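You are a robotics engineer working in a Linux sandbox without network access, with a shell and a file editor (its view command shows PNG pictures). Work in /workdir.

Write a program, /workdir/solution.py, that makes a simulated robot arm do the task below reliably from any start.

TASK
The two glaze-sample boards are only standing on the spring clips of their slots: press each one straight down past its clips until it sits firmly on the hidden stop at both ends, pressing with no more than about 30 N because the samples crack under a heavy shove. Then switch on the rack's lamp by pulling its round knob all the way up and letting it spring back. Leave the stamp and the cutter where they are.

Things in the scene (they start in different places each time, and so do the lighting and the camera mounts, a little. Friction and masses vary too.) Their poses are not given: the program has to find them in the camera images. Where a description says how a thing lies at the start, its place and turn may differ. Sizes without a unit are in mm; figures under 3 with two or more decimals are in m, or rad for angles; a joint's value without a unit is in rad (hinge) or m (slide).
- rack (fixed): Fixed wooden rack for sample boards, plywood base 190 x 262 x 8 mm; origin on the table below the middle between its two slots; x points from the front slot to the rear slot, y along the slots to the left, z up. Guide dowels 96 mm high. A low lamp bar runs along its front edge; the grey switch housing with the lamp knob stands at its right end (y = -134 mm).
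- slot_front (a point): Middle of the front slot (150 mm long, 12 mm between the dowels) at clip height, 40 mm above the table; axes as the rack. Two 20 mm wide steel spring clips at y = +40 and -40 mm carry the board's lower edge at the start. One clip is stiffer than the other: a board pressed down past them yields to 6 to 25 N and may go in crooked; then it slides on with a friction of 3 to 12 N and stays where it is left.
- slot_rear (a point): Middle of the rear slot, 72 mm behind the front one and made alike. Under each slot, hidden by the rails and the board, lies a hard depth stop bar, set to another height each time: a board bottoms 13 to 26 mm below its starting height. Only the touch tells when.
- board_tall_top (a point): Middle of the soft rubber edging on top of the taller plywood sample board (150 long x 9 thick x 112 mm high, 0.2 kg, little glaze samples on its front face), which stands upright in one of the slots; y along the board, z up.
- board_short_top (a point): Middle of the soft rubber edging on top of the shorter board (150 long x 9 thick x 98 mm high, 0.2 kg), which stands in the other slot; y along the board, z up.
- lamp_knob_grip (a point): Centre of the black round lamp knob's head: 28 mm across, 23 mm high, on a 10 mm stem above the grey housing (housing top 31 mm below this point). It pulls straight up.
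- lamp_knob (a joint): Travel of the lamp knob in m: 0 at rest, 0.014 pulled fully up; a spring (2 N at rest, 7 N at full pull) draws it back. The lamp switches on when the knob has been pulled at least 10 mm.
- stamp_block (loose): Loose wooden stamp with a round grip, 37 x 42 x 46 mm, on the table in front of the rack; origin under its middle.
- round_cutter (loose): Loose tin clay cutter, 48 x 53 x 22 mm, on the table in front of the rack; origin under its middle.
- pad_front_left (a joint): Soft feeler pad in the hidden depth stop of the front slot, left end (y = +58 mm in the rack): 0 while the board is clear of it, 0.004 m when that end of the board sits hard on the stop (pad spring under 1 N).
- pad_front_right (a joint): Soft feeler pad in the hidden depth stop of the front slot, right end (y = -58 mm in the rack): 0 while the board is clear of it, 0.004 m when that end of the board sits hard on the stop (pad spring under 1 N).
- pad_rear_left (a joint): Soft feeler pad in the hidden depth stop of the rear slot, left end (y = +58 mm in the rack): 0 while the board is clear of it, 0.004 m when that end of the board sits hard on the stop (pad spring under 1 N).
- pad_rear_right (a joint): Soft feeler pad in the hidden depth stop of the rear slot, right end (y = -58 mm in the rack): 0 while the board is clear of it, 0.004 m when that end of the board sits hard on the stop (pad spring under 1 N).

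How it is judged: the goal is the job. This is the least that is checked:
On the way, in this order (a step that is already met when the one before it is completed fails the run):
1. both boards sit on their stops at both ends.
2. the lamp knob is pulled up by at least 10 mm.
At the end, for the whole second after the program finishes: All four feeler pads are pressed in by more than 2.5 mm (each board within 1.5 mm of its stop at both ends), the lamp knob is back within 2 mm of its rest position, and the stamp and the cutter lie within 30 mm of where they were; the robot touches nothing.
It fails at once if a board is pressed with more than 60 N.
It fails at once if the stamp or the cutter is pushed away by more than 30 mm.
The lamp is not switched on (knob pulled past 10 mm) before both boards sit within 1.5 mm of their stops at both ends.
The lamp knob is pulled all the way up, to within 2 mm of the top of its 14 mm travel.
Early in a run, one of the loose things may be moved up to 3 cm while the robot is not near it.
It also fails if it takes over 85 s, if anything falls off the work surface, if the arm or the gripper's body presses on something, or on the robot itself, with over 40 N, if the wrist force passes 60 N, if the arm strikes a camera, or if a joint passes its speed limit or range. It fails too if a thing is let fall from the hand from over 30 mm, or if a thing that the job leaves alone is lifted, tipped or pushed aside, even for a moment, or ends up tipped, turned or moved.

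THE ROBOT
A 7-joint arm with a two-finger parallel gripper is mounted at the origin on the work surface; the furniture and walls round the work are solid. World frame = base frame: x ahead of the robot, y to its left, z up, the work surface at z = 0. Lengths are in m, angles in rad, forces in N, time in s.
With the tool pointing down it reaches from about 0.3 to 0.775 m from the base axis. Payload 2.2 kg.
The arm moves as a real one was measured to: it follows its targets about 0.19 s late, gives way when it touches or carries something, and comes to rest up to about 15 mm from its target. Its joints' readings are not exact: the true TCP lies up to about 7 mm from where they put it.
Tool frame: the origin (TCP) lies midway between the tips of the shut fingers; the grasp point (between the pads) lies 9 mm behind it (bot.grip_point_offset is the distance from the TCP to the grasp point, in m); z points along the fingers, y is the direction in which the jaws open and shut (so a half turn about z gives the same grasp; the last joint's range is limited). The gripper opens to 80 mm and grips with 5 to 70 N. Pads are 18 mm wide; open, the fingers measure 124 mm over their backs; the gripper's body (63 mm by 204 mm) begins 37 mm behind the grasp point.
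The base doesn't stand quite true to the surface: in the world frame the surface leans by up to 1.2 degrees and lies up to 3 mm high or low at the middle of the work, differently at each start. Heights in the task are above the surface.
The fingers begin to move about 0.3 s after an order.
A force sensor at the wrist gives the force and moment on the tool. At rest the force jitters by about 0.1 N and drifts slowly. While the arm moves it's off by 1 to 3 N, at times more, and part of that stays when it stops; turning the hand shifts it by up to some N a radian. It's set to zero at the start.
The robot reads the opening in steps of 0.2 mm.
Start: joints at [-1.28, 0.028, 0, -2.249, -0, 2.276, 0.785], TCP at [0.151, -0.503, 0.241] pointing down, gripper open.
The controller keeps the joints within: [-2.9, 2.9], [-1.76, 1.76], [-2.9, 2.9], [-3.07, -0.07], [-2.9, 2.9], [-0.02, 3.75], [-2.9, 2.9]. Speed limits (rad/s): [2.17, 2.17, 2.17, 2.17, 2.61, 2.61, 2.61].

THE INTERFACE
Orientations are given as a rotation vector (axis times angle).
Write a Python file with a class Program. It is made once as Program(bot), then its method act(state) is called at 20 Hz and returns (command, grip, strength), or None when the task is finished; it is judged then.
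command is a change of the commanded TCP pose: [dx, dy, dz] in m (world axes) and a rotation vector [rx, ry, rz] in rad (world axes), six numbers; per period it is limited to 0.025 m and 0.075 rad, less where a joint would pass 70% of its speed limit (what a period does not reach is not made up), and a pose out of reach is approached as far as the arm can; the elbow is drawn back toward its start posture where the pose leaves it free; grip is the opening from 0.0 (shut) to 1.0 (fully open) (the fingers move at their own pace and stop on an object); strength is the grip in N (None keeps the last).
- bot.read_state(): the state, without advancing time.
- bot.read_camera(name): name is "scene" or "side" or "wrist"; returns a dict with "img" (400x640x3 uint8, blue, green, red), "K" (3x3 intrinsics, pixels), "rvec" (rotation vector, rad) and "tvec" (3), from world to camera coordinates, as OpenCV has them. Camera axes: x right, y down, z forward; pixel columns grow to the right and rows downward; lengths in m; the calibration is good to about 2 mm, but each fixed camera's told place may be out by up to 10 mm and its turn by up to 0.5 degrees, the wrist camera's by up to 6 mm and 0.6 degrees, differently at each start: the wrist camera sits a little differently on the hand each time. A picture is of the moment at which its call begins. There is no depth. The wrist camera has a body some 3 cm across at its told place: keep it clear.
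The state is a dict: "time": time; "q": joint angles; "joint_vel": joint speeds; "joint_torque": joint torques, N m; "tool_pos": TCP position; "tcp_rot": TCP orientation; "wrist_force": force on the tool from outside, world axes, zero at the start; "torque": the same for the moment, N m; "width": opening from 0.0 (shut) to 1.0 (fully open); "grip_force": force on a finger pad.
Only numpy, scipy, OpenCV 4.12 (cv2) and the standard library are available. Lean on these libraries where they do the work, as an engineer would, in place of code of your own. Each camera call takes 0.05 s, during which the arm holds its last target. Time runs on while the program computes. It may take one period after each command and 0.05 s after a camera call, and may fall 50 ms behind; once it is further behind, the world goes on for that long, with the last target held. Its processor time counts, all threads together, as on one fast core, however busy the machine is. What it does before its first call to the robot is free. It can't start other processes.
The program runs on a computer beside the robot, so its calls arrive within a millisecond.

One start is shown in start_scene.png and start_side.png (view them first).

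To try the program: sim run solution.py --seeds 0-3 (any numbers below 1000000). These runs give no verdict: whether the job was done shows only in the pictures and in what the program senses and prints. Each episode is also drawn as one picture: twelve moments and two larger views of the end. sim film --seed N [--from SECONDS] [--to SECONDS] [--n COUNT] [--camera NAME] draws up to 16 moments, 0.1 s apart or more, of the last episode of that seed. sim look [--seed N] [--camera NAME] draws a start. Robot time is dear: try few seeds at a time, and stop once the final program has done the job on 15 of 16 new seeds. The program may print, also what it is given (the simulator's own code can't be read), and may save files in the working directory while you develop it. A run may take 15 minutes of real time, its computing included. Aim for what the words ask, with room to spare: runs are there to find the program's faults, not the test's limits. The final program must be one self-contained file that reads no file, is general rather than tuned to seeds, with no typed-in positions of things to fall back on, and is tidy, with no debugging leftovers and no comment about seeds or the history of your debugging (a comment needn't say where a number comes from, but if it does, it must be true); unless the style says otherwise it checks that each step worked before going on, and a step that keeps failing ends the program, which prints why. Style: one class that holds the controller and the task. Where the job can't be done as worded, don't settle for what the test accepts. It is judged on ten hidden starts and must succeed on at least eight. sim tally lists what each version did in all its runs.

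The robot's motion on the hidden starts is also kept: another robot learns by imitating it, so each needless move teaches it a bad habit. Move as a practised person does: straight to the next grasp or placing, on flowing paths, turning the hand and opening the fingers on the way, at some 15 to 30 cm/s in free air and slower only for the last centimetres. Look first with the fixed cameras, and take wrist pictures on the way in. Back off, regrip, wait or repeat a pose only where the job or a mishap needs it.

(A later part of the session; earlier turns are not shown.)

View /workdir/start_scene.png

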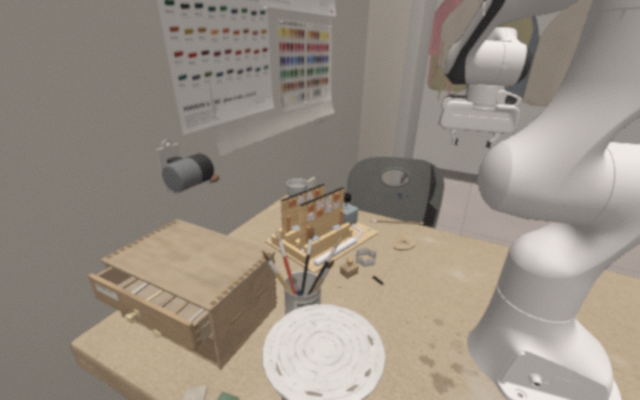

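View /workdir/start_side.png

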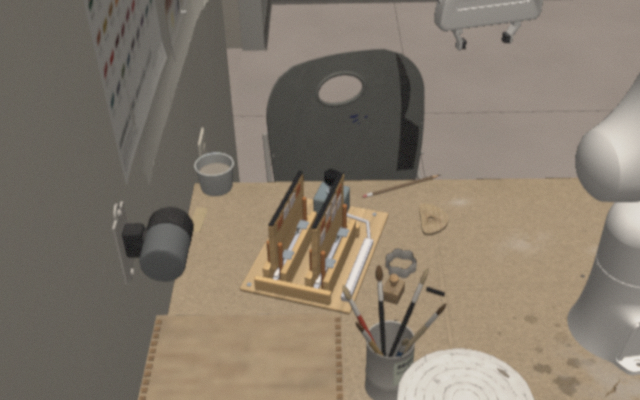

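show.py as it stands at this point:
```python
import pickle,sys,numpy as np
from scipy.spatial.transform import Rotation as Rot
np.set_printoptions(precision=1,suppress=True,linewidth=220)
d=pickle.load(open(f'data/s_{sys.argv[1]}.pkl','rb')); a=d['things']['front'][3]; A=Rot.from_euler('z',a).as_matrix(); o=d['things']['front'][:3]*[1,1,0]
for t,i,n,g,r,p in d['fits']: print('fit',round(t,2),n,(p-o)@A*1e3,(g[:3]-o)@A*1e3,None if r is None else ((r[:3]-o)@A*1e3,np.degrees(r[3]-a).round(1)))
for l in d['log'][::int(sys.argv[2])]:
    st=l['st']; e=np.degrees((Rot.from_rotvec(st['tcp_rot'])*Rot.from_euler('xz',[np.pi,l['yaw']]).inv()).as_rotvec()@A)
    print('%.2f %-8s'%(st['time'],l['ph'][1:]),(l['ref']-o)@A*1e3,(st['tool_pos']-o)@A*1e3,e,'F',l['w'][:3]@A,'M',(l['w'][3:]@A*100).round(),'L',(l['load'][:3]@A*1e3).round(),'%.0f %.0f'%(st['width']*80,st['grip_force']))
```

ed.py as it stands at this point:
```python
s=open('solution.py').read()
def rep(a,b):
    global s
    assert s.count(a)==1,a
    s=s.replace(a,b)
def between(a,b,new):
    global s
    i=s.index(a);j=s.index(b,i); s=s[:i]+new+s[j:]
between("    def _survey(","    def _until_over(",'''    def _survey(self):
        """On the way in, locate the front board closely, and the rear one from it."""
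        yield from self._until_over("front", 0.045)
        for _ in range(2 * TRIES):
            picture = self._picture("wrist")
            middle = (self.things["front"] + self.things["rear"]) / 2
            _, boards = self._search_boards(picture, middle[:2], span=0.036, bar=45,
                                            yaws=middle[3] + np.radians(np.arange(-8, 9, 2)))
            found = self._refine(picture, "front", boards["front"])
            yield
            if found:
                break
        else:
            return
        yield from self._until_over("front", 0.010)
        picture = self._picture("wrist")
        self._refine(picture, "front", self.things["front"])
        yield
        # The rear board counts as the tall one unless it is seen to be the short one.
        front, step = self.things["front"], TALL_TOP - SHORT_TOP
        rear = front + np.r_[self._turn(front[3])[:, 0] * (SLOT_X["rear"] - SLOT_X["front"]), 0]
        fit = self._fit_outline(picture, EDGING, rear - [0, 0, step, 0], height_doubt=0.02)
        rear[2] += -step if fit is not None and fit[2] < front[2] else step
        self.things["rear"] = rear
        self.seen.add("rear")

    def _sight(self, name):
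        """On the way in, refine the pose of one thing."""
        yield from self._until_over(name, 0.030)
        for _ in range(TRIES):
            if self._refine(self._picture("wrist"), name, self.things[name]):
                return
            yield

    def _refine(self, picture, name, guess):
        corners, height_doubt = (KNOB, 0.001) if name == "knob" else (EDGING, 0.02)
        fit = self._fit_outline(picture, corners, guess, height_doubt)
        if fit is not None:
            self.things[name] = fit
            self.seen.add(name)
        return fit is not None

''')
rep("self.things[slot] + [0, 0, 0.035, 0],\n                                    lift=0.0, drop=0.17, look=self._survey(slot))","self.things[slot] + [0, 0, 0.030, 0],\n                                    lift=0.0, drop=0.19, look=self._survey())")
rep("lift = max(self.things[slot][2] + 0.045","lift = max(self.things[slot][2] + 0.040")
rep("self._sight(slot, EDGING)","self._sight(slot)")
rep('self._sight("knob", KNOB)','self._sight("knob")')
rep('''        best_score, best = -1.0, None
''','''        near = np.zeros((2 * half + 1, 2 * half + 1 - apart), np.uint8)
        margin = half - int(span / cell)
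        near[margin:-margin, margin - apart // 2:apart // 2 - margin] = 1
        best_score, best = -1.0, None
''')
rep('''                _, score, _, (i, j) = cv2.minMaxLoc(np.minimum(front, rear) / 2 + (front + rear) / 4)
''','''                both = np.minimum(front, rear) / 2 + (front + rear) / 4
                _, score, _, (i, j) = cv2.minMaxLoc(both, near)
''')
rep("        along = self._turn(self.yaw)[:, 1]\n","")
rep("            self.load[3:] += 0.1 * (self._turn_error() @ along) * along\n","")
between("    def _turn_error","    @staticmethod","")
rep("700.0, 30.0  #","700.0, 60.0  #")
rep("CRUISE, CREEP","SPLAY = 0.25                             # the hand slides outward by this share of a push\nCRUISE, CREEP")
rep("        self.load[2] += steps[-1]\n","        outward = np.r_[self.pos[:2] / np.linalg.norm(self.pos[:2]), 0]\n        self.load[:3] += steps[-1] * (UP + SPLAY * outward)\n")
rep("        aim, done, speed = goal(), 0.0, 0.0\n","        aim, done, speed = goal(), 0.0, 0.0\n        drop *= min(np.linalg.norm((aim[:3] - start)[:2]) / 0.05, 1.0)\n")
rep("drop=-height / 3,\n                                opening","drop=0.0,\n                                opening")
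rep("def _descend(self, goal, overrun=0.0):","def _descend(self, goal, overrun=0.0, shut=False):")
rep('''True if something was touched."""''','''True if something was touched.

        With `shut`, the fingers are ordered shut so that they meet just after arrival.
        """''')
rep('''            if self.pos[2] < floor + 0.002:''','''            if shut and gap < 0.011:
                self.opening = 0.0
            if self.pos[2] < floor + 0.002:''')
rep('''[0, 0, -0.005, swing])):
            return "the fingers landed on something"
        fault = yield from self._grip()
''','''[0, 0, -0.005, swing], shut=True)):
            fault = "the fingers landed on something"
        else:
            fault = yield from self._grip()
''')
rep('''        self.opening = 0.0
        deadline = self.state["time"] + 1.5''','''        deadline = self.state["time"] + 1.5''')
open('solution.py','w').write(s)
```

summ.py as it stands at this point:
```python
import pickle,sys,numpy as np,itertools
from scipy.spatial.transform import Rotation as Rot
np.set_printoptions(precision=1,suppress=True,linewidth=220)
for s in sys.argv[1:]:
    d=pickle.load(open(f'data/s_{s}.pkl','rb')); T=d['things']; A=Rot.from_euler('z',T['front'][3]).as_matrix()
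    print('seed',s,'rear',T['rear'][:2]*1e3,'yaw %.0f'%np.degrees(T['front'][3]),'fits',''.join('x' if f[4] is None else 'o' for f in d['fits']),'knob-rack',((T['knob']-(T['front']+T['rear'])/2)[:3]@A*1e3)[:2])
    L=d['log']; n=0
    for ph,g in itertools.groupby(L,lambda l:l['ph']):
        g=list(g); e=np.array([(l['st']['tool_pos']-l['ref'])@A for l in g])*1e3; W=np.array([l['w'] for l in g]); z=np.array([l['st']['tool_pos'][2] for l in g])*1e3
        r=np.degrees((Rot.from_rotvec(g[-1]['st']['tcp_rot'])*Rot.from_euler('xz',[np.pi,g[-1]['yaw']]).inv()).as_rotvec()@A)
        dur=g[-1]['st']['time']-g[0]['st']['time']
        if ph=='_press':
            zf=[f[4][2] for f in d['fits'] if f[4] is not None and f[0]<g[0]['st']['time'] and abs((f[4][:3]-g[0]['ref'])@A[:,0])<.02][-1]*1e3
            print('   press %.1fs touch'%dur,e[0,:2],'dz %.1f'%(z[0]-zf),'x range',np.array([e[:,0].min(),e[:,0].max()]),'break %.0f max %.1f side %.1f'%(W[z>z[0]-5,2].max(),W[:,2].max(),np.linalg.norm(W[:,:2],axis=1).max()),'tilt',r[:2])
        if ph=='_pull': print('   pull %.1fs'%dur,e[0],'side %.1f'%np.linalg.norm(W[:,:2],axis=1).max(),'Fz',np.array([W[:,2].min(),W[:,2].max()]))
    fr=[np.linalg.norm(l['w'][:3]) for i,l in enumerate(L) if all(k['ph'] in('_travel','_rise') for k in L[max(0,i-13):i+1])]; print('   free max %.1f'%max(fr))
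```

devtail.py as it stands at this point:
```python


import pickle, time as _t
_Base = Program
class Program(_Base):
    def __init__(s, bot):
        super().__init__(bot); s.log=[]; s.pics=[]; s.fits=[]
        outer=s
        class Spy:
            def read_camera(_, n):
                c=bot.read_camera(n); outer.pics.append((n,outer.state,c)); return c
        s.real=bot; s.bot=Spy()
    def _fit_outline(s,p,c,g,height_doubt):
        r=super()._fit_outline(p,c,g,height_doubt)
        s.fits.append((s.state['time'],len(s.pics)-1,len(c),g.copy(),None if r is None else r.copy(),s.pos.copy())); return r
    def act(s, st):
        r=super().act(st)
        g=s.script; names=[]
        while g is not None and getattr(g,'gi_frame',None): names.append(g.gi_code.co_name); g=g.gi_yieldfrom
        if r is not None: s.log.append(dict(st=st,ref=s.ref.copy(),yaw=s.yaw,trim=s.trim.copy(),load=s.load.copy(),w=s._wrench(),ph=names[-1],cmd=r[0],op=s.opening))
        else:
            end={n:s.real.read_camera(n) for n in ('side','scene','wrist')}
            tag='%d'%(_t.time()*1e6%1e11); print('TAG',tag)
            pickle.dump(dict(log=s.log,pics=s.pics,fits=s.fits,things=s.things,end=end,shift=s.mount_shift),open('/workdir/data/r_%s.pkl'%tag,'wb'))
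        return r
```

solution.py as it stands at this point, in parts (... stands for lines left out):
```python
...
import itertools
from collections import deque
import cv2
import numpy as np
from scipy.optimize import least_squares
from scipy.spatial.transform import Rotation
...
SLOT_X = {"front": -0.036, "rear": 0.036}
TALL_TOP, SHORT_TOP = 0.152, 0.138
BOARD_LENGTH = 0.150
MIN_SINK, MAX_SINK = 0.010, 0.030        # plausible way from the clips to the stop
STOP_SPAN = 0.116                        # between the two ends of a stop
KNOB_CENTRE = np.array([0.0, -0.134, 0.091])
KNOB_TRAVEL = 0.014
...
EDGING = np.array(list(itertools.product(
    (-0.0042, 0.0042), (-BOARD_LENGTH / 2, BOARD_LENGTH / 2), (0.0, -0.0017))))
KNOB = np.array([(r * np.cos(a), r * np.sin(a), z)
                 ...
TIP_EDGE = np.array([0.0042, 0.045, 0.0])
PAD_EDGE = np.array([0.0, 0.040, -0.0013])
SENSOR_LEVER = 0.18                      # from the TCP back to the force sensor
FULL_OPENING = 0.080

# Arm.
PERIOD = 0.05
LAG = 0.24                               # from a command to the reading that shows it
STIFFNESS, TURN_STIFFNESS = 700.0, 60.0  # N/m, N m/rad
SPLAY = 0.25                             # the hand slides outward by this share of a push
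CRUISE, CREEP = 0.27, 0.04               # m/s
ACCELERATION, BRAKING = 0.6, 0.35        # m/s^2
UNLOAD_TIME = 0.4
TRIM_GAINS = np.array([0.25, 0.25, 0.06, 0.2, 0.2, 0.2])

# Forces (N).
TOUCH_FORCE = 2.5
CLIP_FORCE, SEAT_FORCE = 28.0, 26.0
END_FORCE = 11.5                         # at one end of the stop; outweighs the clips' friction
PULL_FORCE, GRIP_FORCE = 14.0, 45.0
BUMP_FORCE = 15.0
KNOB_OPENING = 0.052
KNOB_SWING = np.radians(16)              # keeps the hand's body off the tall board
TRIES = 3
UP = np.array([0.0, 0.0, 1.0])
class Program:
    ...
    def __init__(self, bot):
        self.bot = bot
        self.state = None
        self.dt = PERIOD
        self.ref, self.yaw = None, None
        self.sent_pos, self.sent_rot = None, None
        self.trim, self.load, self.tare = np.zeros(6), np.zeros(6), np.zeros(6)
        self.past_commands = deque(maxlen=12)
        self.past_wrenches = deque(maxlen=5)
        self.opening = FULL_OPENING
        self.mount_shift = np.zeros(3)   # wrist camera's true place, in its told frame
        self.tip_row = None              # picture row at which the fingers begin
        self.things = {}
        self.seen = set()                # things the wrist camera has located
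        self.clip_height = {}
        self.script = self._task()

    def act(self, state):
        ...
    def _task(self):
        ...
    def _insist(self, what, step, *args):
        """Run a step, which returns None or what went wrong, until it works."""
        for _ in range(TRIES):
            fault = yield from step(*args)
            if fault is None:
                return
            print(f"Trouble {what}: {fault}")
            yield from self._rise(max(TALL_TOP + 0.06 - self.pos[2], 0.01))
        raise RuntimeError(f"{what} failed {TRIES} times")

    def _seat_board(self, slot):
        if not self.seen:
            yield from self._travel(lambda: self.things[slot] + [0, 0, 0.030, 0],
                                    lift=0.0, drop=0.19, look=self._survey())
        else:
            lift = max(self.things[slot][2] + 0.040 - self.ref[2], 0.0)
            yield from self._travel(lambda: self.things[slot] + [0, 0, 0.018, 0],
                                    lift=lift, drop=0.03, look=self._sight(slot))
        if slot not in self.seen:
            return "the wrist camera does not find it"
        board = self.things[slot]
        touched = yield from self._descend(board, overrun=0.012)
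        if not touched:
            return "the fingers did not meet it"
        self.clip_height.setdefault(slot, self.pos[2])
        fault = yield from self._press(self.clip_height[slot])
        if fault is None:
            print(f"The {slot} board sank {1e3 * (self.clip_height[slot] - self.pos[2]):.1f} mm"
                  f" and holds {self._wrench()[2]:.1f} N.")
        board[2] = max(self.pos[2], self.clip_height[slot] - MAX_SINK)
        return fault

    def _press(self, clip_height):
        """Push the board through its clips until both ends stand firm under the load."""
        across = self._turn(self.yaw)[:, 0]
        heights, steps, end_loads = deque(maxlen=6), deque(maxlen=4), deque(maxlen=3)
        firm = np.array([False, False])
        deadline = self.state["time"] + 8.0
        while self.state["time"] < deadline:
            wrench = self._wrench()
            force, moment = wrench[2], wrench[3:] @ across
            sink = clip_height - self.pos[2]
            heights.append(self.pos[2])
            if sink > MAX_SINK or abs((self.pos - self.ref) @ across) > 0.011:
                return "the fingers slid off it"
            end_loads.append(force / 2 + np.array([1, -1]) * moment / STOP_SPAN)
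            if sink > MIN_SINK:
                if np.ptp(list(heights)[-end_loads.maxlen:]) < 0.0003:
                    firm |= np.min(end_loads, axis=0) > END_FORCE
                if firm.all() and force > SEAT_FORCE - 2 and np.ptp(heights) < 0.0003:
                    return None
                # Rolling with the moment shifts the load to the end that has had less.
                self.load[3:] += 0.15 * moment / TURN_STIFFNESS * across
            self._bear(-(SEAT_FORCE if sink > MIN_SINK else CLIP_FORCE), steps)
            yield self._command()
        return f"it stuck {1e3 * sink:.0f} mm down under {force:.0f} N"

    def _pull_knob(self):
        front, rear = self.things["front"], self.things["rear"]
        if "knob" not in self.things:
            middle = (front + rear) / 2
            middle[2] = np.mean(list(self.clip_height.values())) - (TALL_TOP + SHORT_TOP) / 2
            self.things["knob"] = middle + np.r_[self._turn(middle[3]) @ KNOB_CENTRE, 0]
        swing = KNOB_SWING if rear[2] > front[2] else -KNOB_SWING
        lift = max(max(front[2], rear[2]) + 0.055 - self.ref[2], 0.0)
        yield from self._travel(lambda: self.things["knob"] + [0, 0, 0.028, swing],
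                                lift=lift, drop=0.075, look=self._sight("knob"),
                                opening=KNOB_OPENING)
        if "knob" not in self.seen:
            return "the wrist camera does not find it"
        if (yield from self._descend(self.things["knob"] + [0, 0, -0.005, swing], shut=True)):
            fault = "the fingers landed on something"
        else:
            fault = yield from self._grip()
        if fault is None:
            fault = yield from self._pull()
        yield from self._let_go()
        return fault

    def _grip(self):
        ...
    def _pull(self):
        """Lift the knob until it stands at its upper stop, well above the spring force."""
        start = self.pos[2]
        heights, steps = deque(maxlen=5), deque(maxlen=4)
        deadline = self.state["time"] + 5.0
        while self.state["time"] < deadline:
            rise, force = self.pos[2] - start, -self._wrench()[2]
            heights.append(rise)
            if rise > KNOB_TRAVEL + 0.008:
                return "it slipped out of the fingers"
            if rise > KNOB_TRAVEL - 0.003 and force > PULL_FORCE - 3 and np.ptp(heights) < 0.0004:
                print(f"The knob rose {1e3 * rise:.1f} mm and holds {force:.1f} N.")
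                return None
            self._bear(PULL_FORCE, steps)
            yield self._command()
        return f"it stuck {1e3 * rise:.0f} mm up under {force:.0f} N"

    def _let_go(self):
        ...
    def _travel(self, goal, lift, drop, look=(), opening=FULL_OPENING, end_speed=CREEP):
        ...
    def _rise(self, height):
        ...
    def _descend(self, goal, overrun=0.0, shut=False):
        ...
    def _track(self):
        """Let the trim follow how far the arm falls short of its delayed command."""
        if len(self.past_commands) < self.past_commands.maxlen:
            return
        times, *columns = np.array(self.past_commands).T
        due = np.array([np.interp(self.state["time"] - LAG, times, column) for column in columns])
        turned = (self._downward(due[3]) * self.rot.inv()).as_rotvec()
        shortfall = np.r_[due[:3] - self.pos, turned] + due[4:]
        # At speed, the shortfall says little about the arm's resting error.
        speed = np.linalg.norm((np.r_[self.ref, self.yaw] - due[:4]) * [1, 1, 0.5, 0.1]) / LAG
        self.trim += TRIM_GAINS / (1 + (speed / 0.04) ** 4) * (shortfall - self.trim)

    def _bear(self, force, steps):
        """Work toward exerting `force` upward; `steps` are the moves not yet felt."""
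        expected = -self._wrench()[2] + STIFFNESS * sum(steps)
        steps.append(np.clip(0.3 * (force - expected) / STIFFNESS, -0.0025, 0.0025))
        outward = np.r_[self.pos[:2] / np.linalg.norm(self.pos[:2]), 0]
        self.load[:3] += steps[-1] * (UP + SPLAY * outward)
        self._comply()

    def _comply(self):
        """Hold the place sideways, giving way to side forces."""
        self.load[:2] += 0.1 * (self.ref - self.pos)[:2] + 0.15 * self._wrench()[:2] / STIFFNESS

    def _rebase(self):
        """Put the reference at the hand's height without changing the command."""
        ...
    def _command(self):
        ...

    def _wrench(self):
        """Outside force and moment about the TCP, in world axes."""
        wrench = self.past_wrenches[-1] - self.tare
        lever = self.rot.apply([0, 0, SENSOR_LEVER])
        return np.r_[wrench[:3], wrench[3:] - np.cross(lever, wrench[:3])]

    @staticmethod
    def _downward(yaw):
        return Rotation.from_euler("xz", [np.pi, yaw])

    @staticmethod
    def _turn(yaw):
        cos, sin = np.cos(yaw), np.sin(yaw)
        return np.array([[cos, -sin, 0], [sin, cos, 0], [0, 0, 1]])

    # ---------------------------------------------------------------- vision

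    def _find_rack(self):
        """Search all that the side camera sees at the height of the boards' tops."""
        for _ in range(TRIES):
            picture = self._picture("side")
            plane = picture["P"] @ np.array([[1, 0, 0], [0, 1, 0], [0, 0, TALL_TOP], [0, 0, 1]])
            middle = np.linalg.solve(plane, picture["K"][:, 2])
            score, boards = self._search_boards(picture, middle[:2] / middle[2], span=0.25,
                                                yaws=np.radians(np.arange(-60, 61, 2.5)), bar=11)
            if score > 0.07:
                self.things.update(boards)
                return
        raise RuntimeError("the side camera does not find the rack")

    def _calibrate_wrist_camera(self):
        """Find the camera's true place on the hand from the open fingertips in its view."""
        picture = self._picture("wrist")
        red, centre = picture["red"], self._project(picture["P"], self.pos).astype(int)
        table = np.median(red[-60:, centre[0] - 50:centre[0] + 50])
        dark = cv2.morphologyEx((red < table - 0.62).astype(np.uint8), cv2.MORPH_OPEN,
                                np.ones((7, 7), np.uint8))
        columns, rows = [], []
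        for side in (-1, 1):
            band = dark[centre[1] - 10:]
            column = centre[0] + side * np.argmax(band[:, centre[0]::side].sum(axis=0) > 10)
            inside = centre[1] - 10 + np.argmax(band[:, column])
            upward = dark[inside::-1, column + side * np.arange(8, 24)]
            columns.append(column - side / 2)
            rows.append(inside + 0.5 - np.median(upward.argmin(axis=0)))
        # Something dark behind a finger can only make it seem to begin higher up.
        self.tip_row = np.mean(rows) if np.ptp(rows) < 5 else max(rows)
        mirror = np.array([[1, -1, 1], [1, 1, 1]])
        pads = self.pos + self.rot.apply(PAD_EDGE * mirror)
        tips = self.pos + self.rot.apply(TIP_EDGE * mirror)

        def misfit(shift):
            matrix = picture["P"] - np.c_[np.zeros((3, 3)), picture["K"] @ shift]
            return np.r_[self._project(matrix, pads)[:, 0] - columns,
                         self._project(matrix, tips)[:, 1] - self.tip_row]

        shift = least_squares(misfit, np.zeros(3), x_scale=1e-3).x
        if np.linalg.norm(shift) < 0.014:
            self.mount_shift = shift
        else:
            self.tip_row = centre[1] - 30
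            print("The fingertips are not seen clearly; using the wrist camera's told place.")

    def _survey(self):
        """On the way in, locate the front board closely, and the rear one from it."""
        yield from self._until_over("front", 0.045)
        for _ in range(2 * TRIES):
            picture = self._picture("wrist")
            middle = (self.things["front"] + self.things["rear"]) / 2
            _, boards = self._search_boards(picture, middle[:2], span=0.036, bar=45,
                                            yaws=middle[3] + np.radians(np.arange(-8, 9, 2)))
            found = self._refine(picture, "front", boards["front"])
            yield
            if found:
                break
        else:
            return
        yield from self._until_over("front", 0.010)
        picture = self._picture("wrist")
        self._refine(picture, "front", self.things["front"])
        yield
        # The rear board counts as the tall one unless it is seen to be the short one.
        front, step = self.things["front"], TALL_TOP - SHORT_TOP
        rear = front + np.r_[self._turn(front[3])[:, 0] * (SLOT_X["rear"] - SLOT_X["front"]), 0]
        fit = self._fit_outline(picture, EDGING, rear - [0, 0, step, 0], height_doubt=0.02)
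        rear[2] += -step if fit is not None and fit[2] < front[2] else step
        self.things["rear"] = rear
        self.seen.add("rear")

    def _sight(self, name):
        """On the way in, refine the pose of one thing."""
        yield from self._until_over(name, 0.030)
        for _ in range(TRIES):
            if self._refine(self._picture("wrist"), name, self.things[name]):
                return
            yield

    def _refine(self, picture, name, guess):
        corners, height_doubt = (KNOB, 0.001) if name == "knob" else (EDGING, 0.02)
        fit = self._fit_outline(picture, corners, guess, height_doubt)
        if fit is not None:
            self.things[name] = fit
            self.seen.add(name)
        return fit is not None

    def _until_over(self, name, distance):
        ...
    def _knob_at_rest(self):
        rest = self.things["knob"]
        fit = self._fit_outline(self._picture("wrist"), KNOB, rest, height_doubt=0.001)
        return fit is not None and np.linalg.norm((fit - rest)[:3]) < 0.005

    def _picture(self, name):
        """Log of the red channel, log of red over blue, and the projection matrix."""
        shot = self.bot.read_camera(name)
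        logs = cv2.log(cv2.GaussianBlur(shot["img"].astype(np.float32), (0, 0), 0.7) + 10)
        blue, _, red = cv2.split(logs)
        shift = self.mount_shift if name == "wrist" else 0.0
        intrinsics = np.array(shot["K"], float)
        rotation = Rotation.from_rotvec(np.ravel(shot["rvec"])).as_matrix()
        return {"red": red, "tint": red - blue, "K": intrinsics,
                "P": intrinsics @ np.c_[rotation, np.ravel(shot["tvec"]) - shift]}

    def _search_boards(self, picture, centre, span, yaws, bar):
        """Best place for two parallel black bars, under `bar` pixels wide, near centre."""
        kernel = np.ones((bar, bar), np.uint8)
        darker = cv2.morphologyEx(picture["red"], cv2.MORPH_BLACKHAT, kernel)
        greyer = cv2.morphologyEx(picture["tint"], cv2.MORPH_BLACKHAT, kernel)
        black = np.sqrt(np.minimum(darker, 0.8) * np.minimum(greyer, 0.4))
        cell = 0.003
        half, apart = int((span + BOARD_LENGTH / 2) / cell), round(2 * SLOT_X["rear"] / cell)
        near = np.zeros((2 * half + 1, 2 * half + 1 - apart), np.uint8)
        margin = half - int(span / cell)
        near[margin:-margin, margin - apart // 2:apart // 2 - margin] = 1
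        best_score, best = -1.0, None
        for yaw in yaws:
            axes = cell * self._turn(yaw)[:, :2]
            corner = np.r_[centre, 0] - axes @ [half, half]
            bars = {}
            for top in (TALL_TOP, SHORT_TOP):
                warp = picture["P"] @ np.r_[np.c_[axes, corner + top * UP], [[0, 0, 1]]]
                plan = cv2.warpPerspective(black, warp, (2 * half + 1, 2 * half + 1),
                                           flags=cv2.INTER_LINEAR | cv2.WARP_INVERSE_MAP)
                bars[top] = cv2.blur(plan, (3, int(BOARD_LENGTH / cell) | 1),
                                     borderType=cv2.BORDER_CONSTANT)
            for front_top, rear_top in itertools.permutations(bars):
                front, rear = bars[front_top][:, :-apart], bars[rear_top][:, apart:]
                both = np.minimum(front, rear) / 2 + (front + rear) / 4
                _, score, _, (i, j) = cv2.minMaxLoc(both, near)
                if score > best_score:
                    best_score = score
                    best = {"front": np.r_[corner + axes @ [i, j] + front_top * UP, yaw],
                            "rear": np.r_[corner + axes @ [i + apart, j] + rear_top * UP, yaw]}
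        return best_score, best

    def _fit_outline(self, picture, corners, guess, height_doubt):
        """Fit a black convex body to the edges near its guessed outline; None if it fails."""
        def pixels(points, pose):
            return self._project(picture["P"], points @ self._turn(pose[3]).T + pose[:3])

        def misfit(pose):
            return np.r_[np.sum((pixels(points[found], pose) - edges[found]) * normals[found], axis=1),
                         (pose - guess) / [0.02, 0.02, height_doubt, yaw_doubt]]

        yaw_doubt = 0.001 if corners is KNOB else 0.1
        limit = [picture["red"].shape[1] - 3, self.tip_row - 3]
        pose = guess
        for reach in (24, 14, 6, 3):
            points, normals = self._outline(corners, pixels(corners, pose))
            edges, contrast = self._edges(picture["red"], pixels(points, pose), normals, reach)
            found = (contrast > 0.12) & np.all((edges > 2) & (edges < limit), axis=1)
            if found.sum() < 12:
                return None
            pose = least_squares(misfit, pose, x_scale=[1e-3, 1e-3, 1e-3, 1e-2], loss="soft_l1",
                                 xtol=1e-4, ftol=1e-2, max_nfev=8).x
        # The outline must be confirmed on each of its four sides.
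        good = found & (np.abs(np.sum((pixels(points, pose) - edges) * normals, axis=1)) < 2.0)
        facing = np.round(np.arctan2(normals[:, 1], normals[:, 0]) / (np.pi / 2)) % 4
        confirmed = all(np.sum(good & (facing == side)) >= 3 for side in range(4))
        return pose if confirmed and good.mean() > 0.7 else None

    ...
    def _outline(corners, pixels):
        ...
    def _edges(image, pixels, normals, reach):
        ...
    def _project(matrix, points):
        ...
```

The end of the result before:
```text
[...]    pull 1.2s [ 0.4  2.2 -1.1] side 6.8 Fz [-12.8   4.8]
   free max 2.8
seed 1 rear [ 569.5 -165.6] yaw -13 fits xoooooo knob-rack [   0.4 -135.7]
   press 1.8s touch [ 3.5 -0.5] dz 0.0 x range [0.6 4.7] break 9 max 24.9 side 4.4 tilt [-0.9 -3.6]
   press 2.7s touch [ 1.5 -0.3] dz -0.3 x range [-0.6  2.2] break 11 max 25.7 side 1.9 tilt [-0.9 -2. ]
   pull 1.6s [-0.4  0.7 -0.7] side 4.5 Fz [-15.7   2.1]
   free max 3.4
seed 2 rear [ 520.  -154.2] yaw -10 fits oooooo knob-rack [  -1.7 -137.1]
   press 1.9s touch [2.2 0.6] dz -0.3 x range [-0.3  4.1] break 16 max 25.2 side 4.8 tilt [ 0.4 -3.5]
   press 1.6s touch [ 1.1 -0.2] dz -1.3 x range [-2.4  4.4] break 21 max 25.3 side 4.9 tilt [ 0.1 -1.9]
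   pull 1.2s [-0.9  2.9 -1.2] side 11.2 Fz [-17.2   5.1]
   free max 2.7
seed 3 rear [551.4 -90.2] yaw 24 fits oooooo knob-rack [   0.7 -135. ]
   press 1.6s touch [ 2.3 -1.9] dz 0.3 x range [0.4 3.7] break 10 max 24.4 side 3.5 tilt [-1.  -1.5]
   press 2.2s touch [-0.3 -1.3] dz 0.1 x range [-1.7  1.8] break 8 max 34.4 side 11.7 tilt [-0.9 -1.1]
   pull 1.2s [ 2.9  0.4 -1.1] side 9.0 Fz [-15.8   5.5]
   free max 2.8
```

```bash
cd /workdir; python3 show.py 15 1 | grep fit; python3 show.py 9 1 | grep press | tail -34 | head -24;  python3 show.py 2 1 | grep press | tail -32 | head -26; cat > pv.py <<'E'
import pickle,sys,cv2,numpy as np
from solution import *
d=pickle.load(open(f'data/s_{sys.argv[1]}.pkl','rb')); ims=[]
class B:
    def read_camera(s,n): return s.c
p=Program(B()); p.mount_shift=d['shift']
for t,i,n,g,r,_ in d['fits']:
    p.bot.c=c=d['pics'][i][2]; P=p._picture('wrist')['P']; im=c['img'].copy(); V=EDGING if n==8 else KNOB
    for q,col in ((g,(0,0,255)),(r,(0,255,0))):
        if q is not None: cv2.polylines(im,[cv2.convexHull(p._project(P,V@p._turn(q[3]).T+q[:3]).round().astype(np.int32))],True,col,1)
    ims.append(im)
ims+=[0*im]*(-len(ims)%3)
cv2.imwrite('m.png',np.vstack([np.hstack(ims[i:i+3]) for i in range(0,len(ims),3)]))
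E
python3 pv.py 15
```

View /workdir/m.png

```text
fit 2.26 8 [-30.7 -32.9 262.7] [ -5.1   0.5 138. ] (array([ -1.4,   2.6, 148.3]), np.float64(-0.3))
fit 2.81 8 [-10.8   0.2 178.1] [ -1.4   2.6 148.3] (array([  0. ,   0. , 155.1]), np.float64(0.0))
fit 2.91 8 [ -6.9   0.4 174.6] [ 72.   -0.  141.1] (array([ 72.7,  -4.6, 140.9]), np.float64(-0.4))
fit 6.41 8 [ 42.9  -2.3 176.1] [ 72.   -0.  141.1] None
fit 6.51 8 [ 57.2  -2.7 177.7] [ 72.   -0.  141.1] None
fit 6.61 8 [ 66.2  -2.7 172.2] [ 72.   -0.  141.1] None
fit 9.91 80 [  53.4 -116.1  158.4] [  36. -134.   95.] (array([  26.8, -140.5,   81.8]), np.float64(0.0))
fit 14.21 80 [  32.1 -135.8  147.3] [  26.8 -140.5   81.8] (array([  34.6, -137.8,   94.5]), np.float64(0.0))
7.70 press    [ 72.5   0.3 150.9] [ 72.7  -0.3 155.9] [-0.2  0.4 -0.3] F [-0.4 -0.8  6.5] M [-58.  -7.   3.] L [-1.  0. -2.] 80 4
7.75 press    [ 72.5   0.3 150.9] [ 73.2  -0.5 156.1] [-0.2  0.3 -0.3] F [0.1 0.5 2.1] M [-11.  -5.   1.] L [-1.  0. -5.] 80 1
7.80 press    [ 72.5   0.3 150.9] [ 73.2  -0.4 155.9] [-0.2  0.4 -0.3] F [0.  0.2 3.8] M [-27.  -4.   0.] L [-2.  1. -8.] 80 2
7.85 press    [ 72.5   0.3 150.9] [ 73.2  -0.4 155.9] [-0.2  0.4 -0.3] F [0.  0.3 4.8] M [-32.  -3.   2.] L [ -3.   1. -10.] 80 2
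7.90 press    [ 72.5   0.3 150.9] [ 73.2  -0.5 155.8] [-0.2  0.4 -0.3] F [0.  0.2 5.9] M [-37.  -4.   2.] L [ -3.   1. -12.] 80 3
7.95 press    [ 72.5   0.3 150.9] [ 73.3  -0.5 155.7] [-0.3  0.4 -0.3] F [0.  0.1 6.8] M [-38.  -1.  -0.] L [ -4.   1. -15.] 80 3
8.00 press    [ 72.5   0.3 150.9] [ 73.6  -0.5 155.5] [-0.3  0.3 -0.3] F [-0.1  0.2  8. ] M [-48.  -4.   1.] L [ -5.   1. -18.] 80 4
8.05 press    [ 72.5   0.3 150.9] [ 74.1  -0.6 155.4] [-0.3  0.2 -0.3] F [0.2 0.  9.1] M [-50.   3.   1.] L [ -6.   2. -20.] 80 4
8.10 press    [ 72.5   0.3 150.9] [ 74.7  -0.6 155.3] [-0.4  0.  -0.3] F [-0.1 -0.1 10.5] M [-52.  -4.   2.] L [ -6.   2. -22.] 80 5
8.15 press    [ 72.5   0.3 150.9] [ 75.3  -0.7 155.1] [-0.4 -0.1 -0.3] F [-0.5  0.  11.5] M [-62.   2.  -2.] L [ -7.   2. -25.] 80 5
8.20 press    [ 72.5   0.3 150.9] [ 75.4  -0.9 154.6] [-0.5 -0.2 -0.3] F [-0.7 -1.6 10.7] M [-53.   8.  -1.] L [ -8.   2. -27.] 80 5
8.25 press    [ 72.5   0.3 150.9] [ 75.1  -1.1 153.4] [-0.4 -0.2 -0.4] F [ 0.2 -0.7 10.2] M [-10.   8.  17.] L [ -9.   2. -30.] 80 4
8.30 press    [ 72.5   0.3 150.9] [ 74.4  -0.9 151. ] [-0.4 -0.1 -0.3] F [ 0.  -0.7  7.1] M [-13.   6.  16.] L [-10.   2. -32.] 80 3
8.35 press    [ 72.5   0.3 150.9] [ 72.7  -0.5 146.7] [-0.3  0.1 -0.4] F [ 0.2 -0.1  4. ] M [-21.   0.   5.] L [-11.   2. -35.] 80 2
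8.40 press    [ 72.5   0.3 150.9] [ 71.1   0.  141.2] [-0.3  0.3 -0.4] F [ 0.1 -0.1  3.5] M [-14. -12.   7.] L [-11.   2. -38.] 80 2
8.45 press    [ 72.5   0.3 150.9] [ 71.    0.4 136.2] [-0.2  0.1 -0.3] F [-7.8 12.3 46.4] M [-106.  -11.   -6.] L [-12.   5. -35.] 80 31
8.50 press    [ 72.5   0.3 150.9] [ 73.2   1.2 136.2] [-0.3 -0.4 -0.2] F [-0.8  0.2 12.5] M [-68.  -0.  -4.] L [-13.   5. -38.] 80 6
8.55 press    [ 72.5   0.3 150.9] [ 73.2   1.4 136.1] [-0.4 -0.4 -0.2] F [-1.1  0.1 14. ] M [-67.  -0.  -3.] L [-14.   5. -40.] 80 7
8.60 press    [ 72.5   0.3 150.9] [ 73.2   1.4 136.1] [-0.4 -0.4 -0.2] F [-1.  -0.1 13.6] M [-71.   1.  -2.] L [-15.   5. -42.] 80 7
8.65 press    [ 72.5   0.3 150.9] [ 73.2   1.4 136. ] [-0.4 -0.4 -0.2] F [-1.9  0.3 16. ] M [-81.   1.  -5.] L [-16.   5. -45.] 80 8
8.70 press    [ 72.5   0.3 150.9] [ 73.4   1.5 135.9] [-0.5 -0.5 -0.1] F [-1.8  0.5 17.3] M [-88.   3.  -7.] L [-16.   5. -46.] 80 8
8.75 press    [ 72.5   0.3 150.9] [ 73.5   1.5 135.7] [-0.6 -0.6 -0.1] F [-1.9  0.4 18.9] M [-90.   6.  -7.] L [-17.   5. -46.] 80 9
8.80 press    [ 72.5   0.3 150.9] [ 73.6   1.5 135.6] [-0.6 -0.8 -0.1] F [-1.7  0.5 19.8] M [-96.   7.  -6.] L [-18.   5. -47.] 80 10
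8.85 press    [ 72.5   0.3 150.9] [ 73.6   1.5 135.6] [-0.7 -0.9 -0.1] F [-1.2  0.6 19.7] M [-84.   9.  -9.] L [-18.   5. -48.] 80 10
7.40 press    [ 72.4   0.8 148.4] [ 73.6   0.7 157.7] [ 0.1  0.6 -0. ] F [-0.8 -0.1  3.9] M [ 10. -18.  -2.] L [-2.  0. -5.] 80 2
7.45 press    [ 72.4   0.8 148.4] [ 73.8   0.7 157.7] [ 0.1  0.5 -0. ] F [-0.8  0.1  4.8] M [ 16. -13.   1.] L [-3.  0. -7.] 80 2
7.50 press    [ 72.4   0.8 148.4] [ 74.2   0.7 157.6] [ 0.   0.4 -0. ] F [-0.7  0.2  6.1] M [ 20. -11.  -0.] L [ -4.   0. -10.] 80 3
7.55 press    [ 72.4   0.8 148.4] [ 74.7   0.8 157.5] [ 0.   0.3 -0. ] F [-0.6  0.1  7.6] M [28. -9.  0.] L [ -5.   0. -12.] 80 4
7.60 press    [ 72.4   0.8 148.4] [ 75.2   0.8 157.5] [-0.   0.2 -0. ] F [-2.2  0.1 10.1] M [34. -3.  2.] L [ -6.   1. -15.] 80 5
7.65 press    [ 72.4   0.8 148.4] [ 75.2   0.9 157.4] [-0.   0.2 -0. ] F [-2.7  0.3 10.9] M [42. -2.  1.] L [ -8.   1. -17.] 80 5
7.70 press    [ 72.4   0.8 148.4] [ 75.3   0.9 157.4] [-0.   0.1 -0. ] F [-3.   0.7 13. ] M [40.  3.  0.] L [ -9.   1. -20.] 80 7
7.75 press    [ 72.4   0.8 148.4] [ 75.5   0.9 157.3] [-0.1  0.  -0. ] F [-3.   0.7 14.7] M [46.  3.  1.] L [-11.   1. -22.] 80 7
7.80 press    [ 72.4   0.8 148.4] [ 75.8   1.1 157.1] [-0.1 -0.2 -0. ] F [-3.3  0.8 17.2] M [30.  2.  1.] L [-12.   1. -24.] 80 9
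7.85 press    [ 72.4   0.8 148.4] [ 76.2   1.2 156.9] [-0.1 -0.4 -0. ] F [-3.4  0.5 19.1] M [29.  4.  1.] L [-14.   1. -25.] 80 10
7.90 press    [ 72.4   0.8 148.4] [ 76.6   1.3 156.7] [-0.1 -0.6 -0. ] F [-3.5  0.6 20.8] M [13.  3.  1.] L [-15.   2. -26.] 80 10
7.95 press    [ 72.4   0.8 148.4] [ 76.7   1.4 156.5] [-0.2 -0.7 -0. ] F [-3.2  0.5 19.5] M [1. 9. 0.] L [-16.   2. -28.] 80 9
8.00 press    [ 72.4   0.8 148.4] [ 75.4   1.4 155. ] [-0.2 -0.7 -0. ] F [-3.1  0.  11.8] M [-2. 18.  2.] L [-18.   2. -30.] 80 5
8.05 press    [ 72.4   0.8 148.4] [ 72.3   1.3 151.1] [-0.2 -0.4 -0.1] F [-0.2  0.2  5.4] M [-4. -8.  9.] L [-19.   2. -33.] 80 2
8.10 press    [ 72.4   0.8 148.4] [ 69.9   1.3 145.7] [-0.2 -0.4 -0.1] F [4.9 0.2 9. ] M [ 15. -26.   6.] L [-18.   2. -35.] 80 4
8.15 press    [ 72.4   0.8 148.4] [ 70.3   1.4 141.6] [-0.2 -0.8 -0.1] F [ 4.3 -0.6  7.8] M [ 20. -24.   6.] L [-18.   2. -38.] 80 4
8.20 press    [ 72.4   0.8 148.4] [ 71.1   1.2 138.8] [-0.2 -1.1 -0.1] F [ 0.9  0.7 21. ] M [143.   7. -12.] L [-17.   2. -37.] 80 11
8.25 press    [ 72.4   0.8 148.4] [ 71.5   1.  139. ] [-0.2 -1.3 -0.1] F [-0.1 -0.1 16.8] M [89. -8. -2.] L [-17.   2. -39.] 80 8
8.30 press    [ 72.4   0.8 148.4] [ 71.5   1.  139. ] [-0.3 -1.3 -0.1] F [-0.1  0.1 16.5] M [ 86. -10.  -2.] L [-18.   2. -41.] 80 8
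8.35 press    [ 72.4   0.8 148.4] [ 71.5   1.  139. ] [-0.3 -1.3 -0.1] F [ 0.   0.1 16.5] M [86. -7. -1.] L [-18.   2. -43.] 80 8
8.40 press    [ 72.4   0.8 148.4] [ 71.6   1.  139. ] [-0.3 -1.3 -0.1] F [ 0.   0.2 16.5] M [87. -5. -3.] L [-19.   2. -46.] 80 8
8.45 press    [ 72.4   0.8 148.4] [ 71.6   1.  139. ] [-0.3 -1.3 -0.1] F [ 0.1  0.2 18. ] M [99. -3. -0.] L [-19.   2. -47.] 80 9
8.50 press    [ 72.4   0.8 148.4] [ 71.8   0.9 138.9] [-0.3 -1.4 -0.1] F [-0.2  0.6 19.6] M [110.   1.   0.] L [-19.   2. -47.] 80 10
8.55 press    [ 72.4   0.8 148.4] [ 72.    1.  138.9] [-0.3 -1.5 -0.1] F [-0.2  1.1 20.7] M [113.  -1.   0.] L [-19.   2. -48.] 80 10
8.60 press    [ 72.4   0.8 148.4] [ 72.3   1.  138.9] [-0.3 -1.6 -0.1] F [-0.3  1.  20.9] M [118.  -2.  -1.] L [-20.   3. -48.] 80 11
8.65 press    [ 72.4   0.8 148.4] [ 72.4   1.  138.9] [-0.3 -1.7 -0.1] F [-0.3  0.6 21.1] M [117.   0.   1.] L [-20.   3. -50.] 80 11
```

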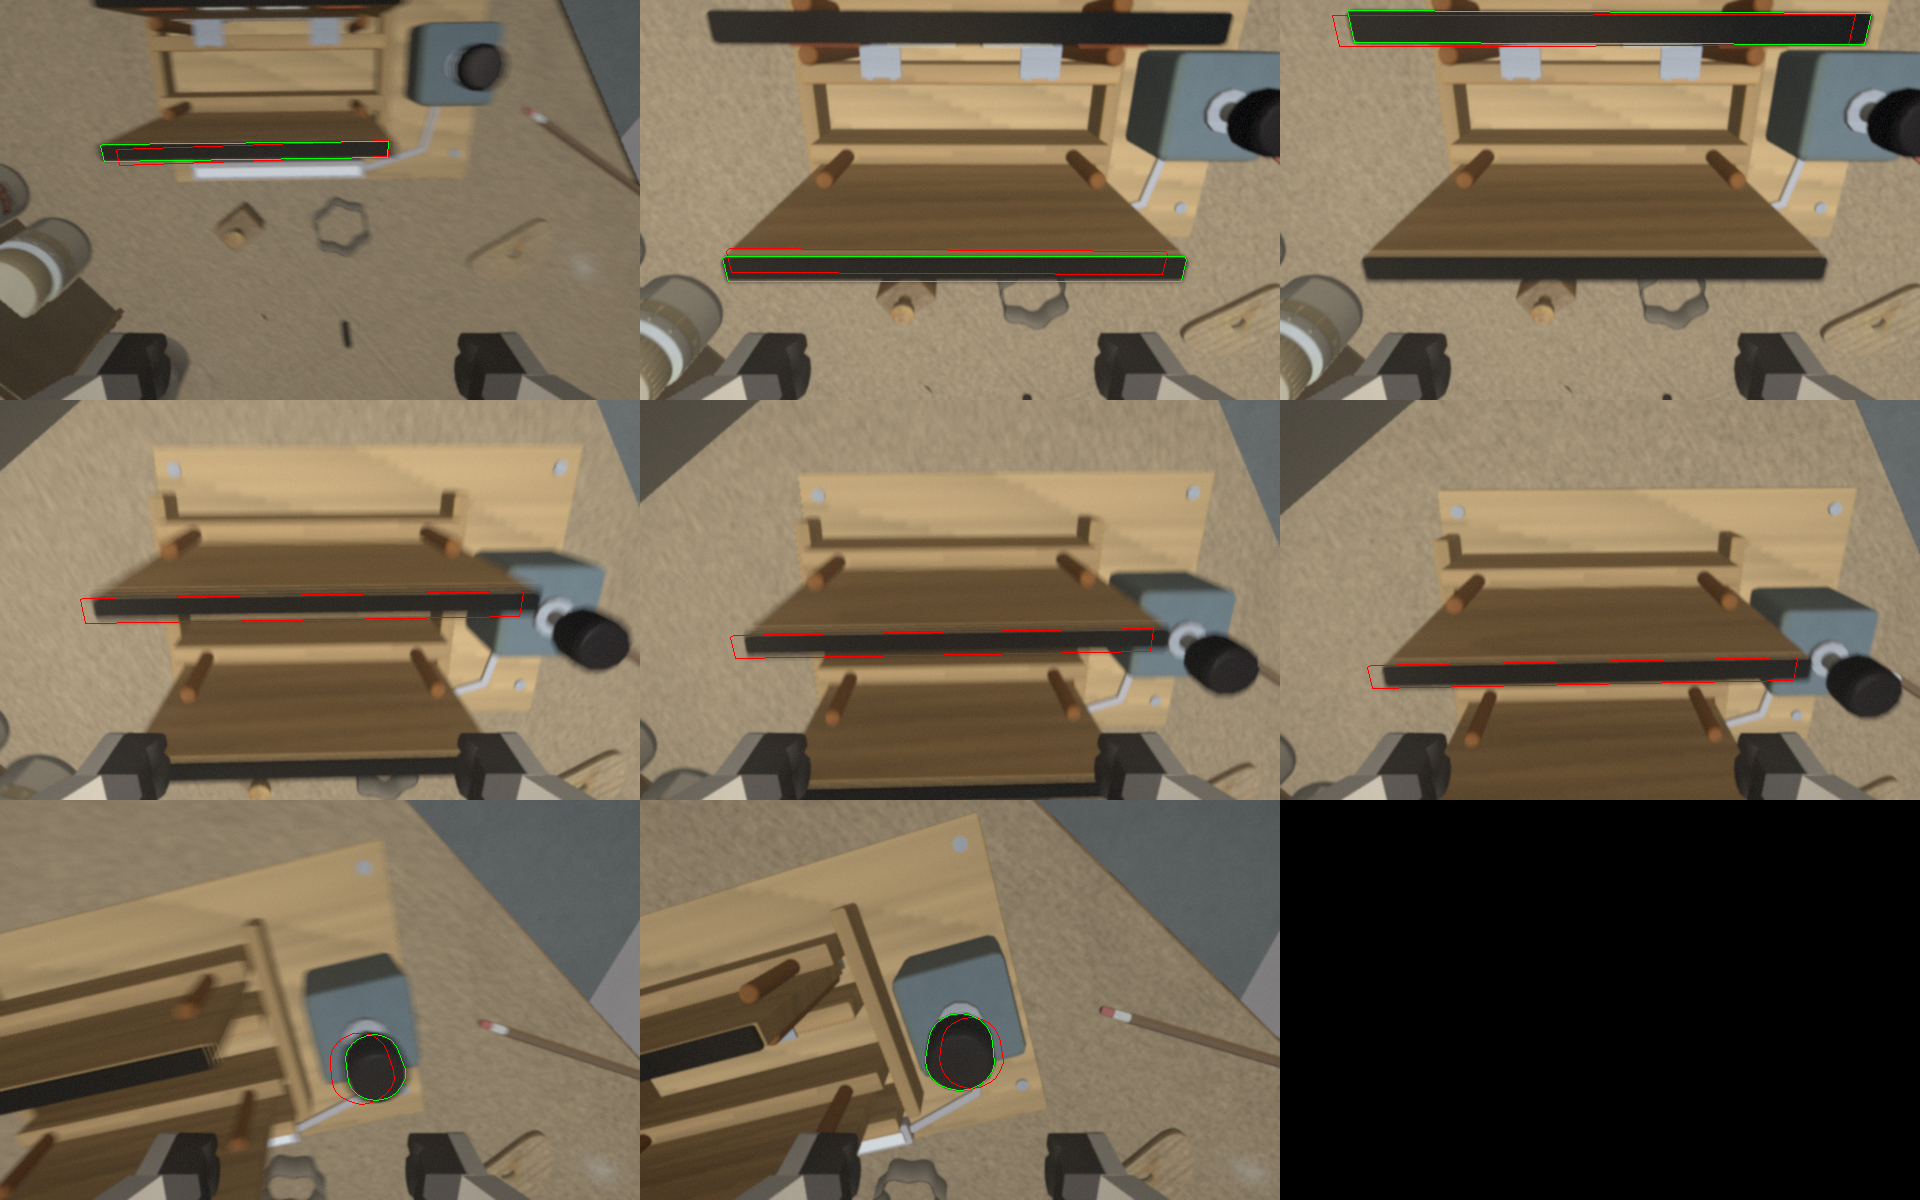

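```bash
cd /workdir; cat > ed3.py <<'E'
exec(open('ed.py').read().split('between("    def _survey(')[0])
# edges
between("    @staticmethod\n    def _edges(","    @staticmethod\n    def _project(",'''    @staticmethod
    def _edges(image, pixels, normals, reach):
        """The strongest dark-to-light edge within reach along each normal, and its contrast."""
        offsets = np.arange(-reach - 4, reach + 4.1, 0.5)
        probes = (pixels[:, None] + offsets[:, None] * normals[:, None]).astype(np.float32)
        profile = cv2.remap(image, probes, None, cv2.INTER_LINEAR, borderMode=cv2.BORDER_REPLICATE)
        inner, outer = profile[:, 5:-11], profile[:, 11:-5]
        # An edge counts for less the lighter its inner side is than the body.
        merit = outer - inner - 0.7 * (inner - np.median(profile.min(axis=1)) - 0.4).clip(0)
        rows, best = np.arange(len(pixels)), merit.argmax(axis=1)
        # The centroid of the rise in brightness stays put when the picture is blurred.
        window = best[:, None] + np.arange(16)
        rise = np.diff(np.exp(profile), axis=1)[rows[:, None], window].clip(1e-3) ** 2
        offset = np.average(offsets[window] + 0.25, weights=rise, axis=1)
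        return pixels + offset[:, None] * normals, (outer - inner)[rows, best]

''')
rep('''"""Log of the red channel, log of red over blue, and the projection matrix."""''','''"""Logs of the brightness and of red over blue, and the camera's matrices."""''')
rep("blue, _, red = cv2.split(logs)","blue, green, red = cv2.split(logs)")
rep('{"red": red, "tint"','{"light": np.maximum(np.maximum(blue, green), red), "tint"')
rep('''red, centre = picture["red"],''','''light, centre = picture["light"],''')
rep("np.median(red[-60","np.median(light[-60"); rep("(red < table","(light < table")
s=s.replace('picture["red"]','picture["light"]')
rep('''    def _fit_outline(self, picture, corners, guess, height_doubt):
        """Fit a black convex body to the edges near its guessed outline; None if it fails."""
''','''    def _fit_outline(self, picture, corners, guess, free):
        """Fit a black convex body to the edges near its guessed outline; None if it fails.

        Only the first `free` numbers of the pose are fitted.
        """
''')
rep('''        def misfit(pose):
            return np.r_[np.sum((pixels(points[found], pose) - edges[found]) * normals[found], axis=1),
                         (pose - guess) / [0.02, 0.02, height_doubt, yaw_doubt]]

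        yaw_doubt = 0.001 if corners is KNOB else 0.1
''','''        def gaps(pose):
            return np.sum((pixels(points, pose) - edges) * normals, axis=1)

        def misfit(values):
            return np.r_[gaps(np.r_[values, guess[free:]])[found], (values - guess[:free]) / 0.02]

''')
rep('''            pose = least_squares(misfit, pose, x_scale=[1e-3, 1e-3, 1e-3, 1e-2], loss="soft_l1",
                                 xtol=1e-4, ftol=1e-2, max_nfev=8).x
''','''            fit = least_squares(misfit, pose[:free], x_scale="jac", loss="soft_l1",
                                xtol=1e-4, ftol=1e-2, max_nfev=8)
            pose = np.r_[fit.x, guess[free:]]
''')
rep("(np.abs(np.sum((pixels(points, pose) - edges) * normals, axis=1)) < 2.0)","(np.abs(gaps(pose)) < 2.5)")
rep('''corners, height_doubt = (KNOB, 0.001) if name == "knob" else (EDGING, 0.02)
        fit = self._fit_outline(picture, corners, guess, height_doubt)''','''"""A board's length tells its height; the knob's height is known from the touches."""
        corners, free = (KNOB, 2) if name == "knob" else (EDGING, 4)
        fit = self._fit_outline(picture, corners, guess, free)''')
rep("KNOB, rest, height_doubt=0.001)","KNOB, rest, free=2)")
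rep('''        fit = self._fit_outline(picture, EDGING, rear - [0, 0, step, 0], height_doubt=0.02)
        rear[2] += -step if fit is not None and fit[2] < front[2] else step
        self.things["rear"] = rear
        self.seen.add("rear")
''','''        self.things["rear"] = rear + [0, 0, step, 0]
        self._refine(picture, "rear", rear - [0, 0, step, 0])
''')
rep('''    def _sight(self, name):
        """On the way in, refine the pose of one thing."""
        yield from self._until_over(name, 0.030)''','''    def _sight(self, name, distance):
        """On the way in, once within `distance`, refine the pose of one thing."""
        yield from self._until_over(name, distance)''')
rep("self._sight(slot)","self._sight(slot, 0.025)"); rep('self._sight("knob")','self._sight("knob", 0.012)')
rep('''        if slot not in self.seen:
            return "the wrist camera does not find it"
        board = self.things[slot]
        touched = yield from self._descend(board, overrun=0.012)
        if not touched:
''','''        if not self.seen:
            return "the wrist camera does not find it"
        # A board placed only from its neighbour may yet prove to be the short one.
        board = self.things[slot]
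        overrun = 0.010 + (0.0 if slot in self.seen else 2 * (TALL_TOP - SHORT_TOP))
        if not (yield from self._descend(board, overrun)):
''')
rep('''        if fault is None:
            print(f"The {slot}''','''        if fault is None:
            self.seat_tilt[slot] = self.rot.apply([0, 0, -1]) @ self._turn(self.yaw)[:, 1]
            print(f"The {slot}''')
rep("        self.clip_height = {}\n","        self.clip_height = {}            # where the fingers first met each board\n        self.seat_tilt = {}              # how the hand leant along each seated board\n")
rep('''(TALL_TOP + SHORT_TOP) / 2
''','''(TALL_TOP + SHORT_TOP) / 2
            middle[2] -= np.mean(list(self.seat_tilt.values())) * KNOB_CENTRE[1]
''')
# easing
rep("        firm = np.array([False, False])\n","        firm, eased = np.array([False, False]), -np.inf\n")
rep('''            self._bear(-(SEAT_FORCE if sink > MIN_SINK else CLIP_FORCE), steps)
''','''            speed = (heights[-2] - heights[-1]) / PERIOD if len(heights) > 1 else 0.0
            if speed > 0.016 and 0.0012 < sink < 0.008 and self.state["time"] > eased + 1.0:
                # The clips are giving way: ease off so that the board lands softly.
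                eased = self.state["time"]
                lead = self.pos[2] - self.ref[2] - self.load[2]
                self._lean(max(lead - SLIDE_LEAD, 0.0))
            else:
                sliding = eased > 0 and (sink < MIN_SINK or speed > 0.005) and force < 15
                self._bear(-(SEAT_FORCE if sink > MIN_SINK else CLIP_FORCE), steps,
                           pace=0.03 if sliding else 0.05)
''')
between("    def _bear(","    def _comply(",'''    def _bear(self, force, steps, pace):
        """Work toward exerting `force` upward; `steps` are the moves not yet felt."""
        expected = -self._wrench()[2] + STIFFNESS * sum(steps)
        steps.append(np.clip(0.3 * (force - expected) / STIFFNESS, -pace * PERIOD, pace * PERIOD))
        self._lean(steps[-1])
        self._comply()

    def _lean(self, rise):
        """Raise the load's offset by `rise`, making up for the arm's splay."""
        outward = np.r_[self.pos[:2] / np.linalg.norm(self.pos[:2]), 0]
        self.load[:3] += rise * (UP + SPLAY * outward)

''')
rep("self._bear(PULL_FORCE, steps)","self._bear(PULL_FORCE, steps, pace=0.05)")
rep("CRUISE, CREEP","SLIDE_LEAD = 0.015                       # command's lead that keeps a board sliding gently\nCRUISE, CREEP")
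rep("(shortfall - self.trim)","(TRIM_SHARE * shortfall - self.trim)")
rep("TRIM_GAINS = np","TRIM_SHARE = 0.8                         # the rest of a shortfall fades as the arm creeps\nTRIM_GAINS = np")
open('solution.py','w').write(s)
E
python3 ed3.py; sed -i 's/g,height_doubt/g,free/' devtail.py; cat > off2.py <<'E'
import pickle,sys,numpy as np,time
from solution import *
np.set_printoptions(precision=1,suppress=True,linewidth=200)
class B:
    def read_camera(s,n): return s.c
for s in sys.argv[1:]:
    d=pickle.load(open(f'data/s_{s}.pkl','rb')); p=Program(B()); st=d['pics'][1][1]; p.pos=st['tool_pos'];p.rot=Rotation.from_rotvec(st['tcp_rot'])
    p.bot.c=d['pics'][1][2]; p._calibrate_wrist_camera(); A=p._turn(d['things']['front'][3]); o=d['things']['front'][:3]*[1,1,0]
    print(s,(p.mount_shift-d['shift'])*1e3)
    for t,i,n,g,r,_ in d['fits']:
        p.bot.c=d['pics'][i][2]; t0=time.process_time(); q=p._fit_outline(p._picture('wrist'),EDGING if n==8 else KNOB,g,4 if n==8 else 2)
        print('   ',n,*[None if x is None else (x[:3]-o)@A*1e3 for x in (r,q)],round(time.process_time()-t0,3))
E
python3 off2.py 15 23 9 1 16
```

```text
15 [0. 0. 0.]
    8 [ -1.4   2.6 148.3] [ -1.2   2.3 149.9] 0.028
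    8 [  0.    0.  155.1] [  0.3  -0.  155.6] 0.024
    8 [ 72.7  -4.6 140.9] [ 72.7  -4.6 141.5] 0.024
    8 None None 0.022
    8 None None 0.026
    8 None [ 72.   -5.2 141.4] 0.024
    80 [  26.8 -140.5   81.8] [  35.1 -139.9   95. ] 0.024
    80 [  34.6 -137.8   94.5] None 0.024
23 [0. 0. 0.]
    8 None None 0.037
    8 [ -0.4  -0.9 146.5] [ -0.2  -0.9 147.3] 0.03
    8 [  0.    0.  147.5] [  0.2   0.  148. ] 0.03
    8 None None 0.036
    8 [ 71.6   2.8 162.4] [ 71.7   2.8 162.8] 0.029
    80 [  37.5 -134.2  102.1] [  37.  -134.5  101.3] 0.032
    80 [  37.4 -134.1  102. ] [  37.4 -134.1  102.1] 0.029
9 [0. 0. 0.]
    8 [  0.7  -0.6 141.3] [  0.8  -0.7 142.3] 0.027
    8 [  0.    0.  142.5] [  0.2   0.  142.9] 0.029
    8 None None 0.034
    8 [ 72.5   0.3 156.8] [ 72.6   0.3 157. ] 0.029
    80 [  36.4 -136.9   96.9] [  35.5 -137.4   95.2] 0.023
    80 [  36.7 -136.2   97.9] [  36.2 -136.4   96.9] 0.016
1 [0. 0. 0.]
    8 None [ -0.5  -1.2 156.9] 0.027
    8 [ -0.3  -0.9 156.7] [ -0.2  -1.  157.5] 0.024
    8 [  0.    0.  157.7] [  0.2   0.  158.2] 0.019
    8 [ 72.5  -1.8 143.3] [ 72.5  -1.8 143.7] 0.021
    8 [ 71.9  -1.8 143.2] [ 72.   -1.8 143.5] 0.027
    80 [  36.4 -136.6   98.9] [  34.8 -136.7   96.3] 0.023
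    80 [  35.7 -136.8   98.6] [  35.8 -136.8   98.9] 0.022
16 [0. 0. 0.]
    8 [ -0.7  -0.7 144.8] [ -0.5  -0.7 145.6] 0.026
    8 [  0.    0.  145.9] [  0.2  -0.  146.5] 0.021
    8 None [ 72.5  -1.9 160.8] 0.027
    8 [ 72.4  -1.4 160.8] [ 72.5  -1.4 161.1] 0.022
    80 [  38.1 -134.1  103.2] [  36.5 -135.   100.1] 0.021
    80 [  37.7 -134.6  103. ] [  37.8 -134.5  103.2] 0.02
```

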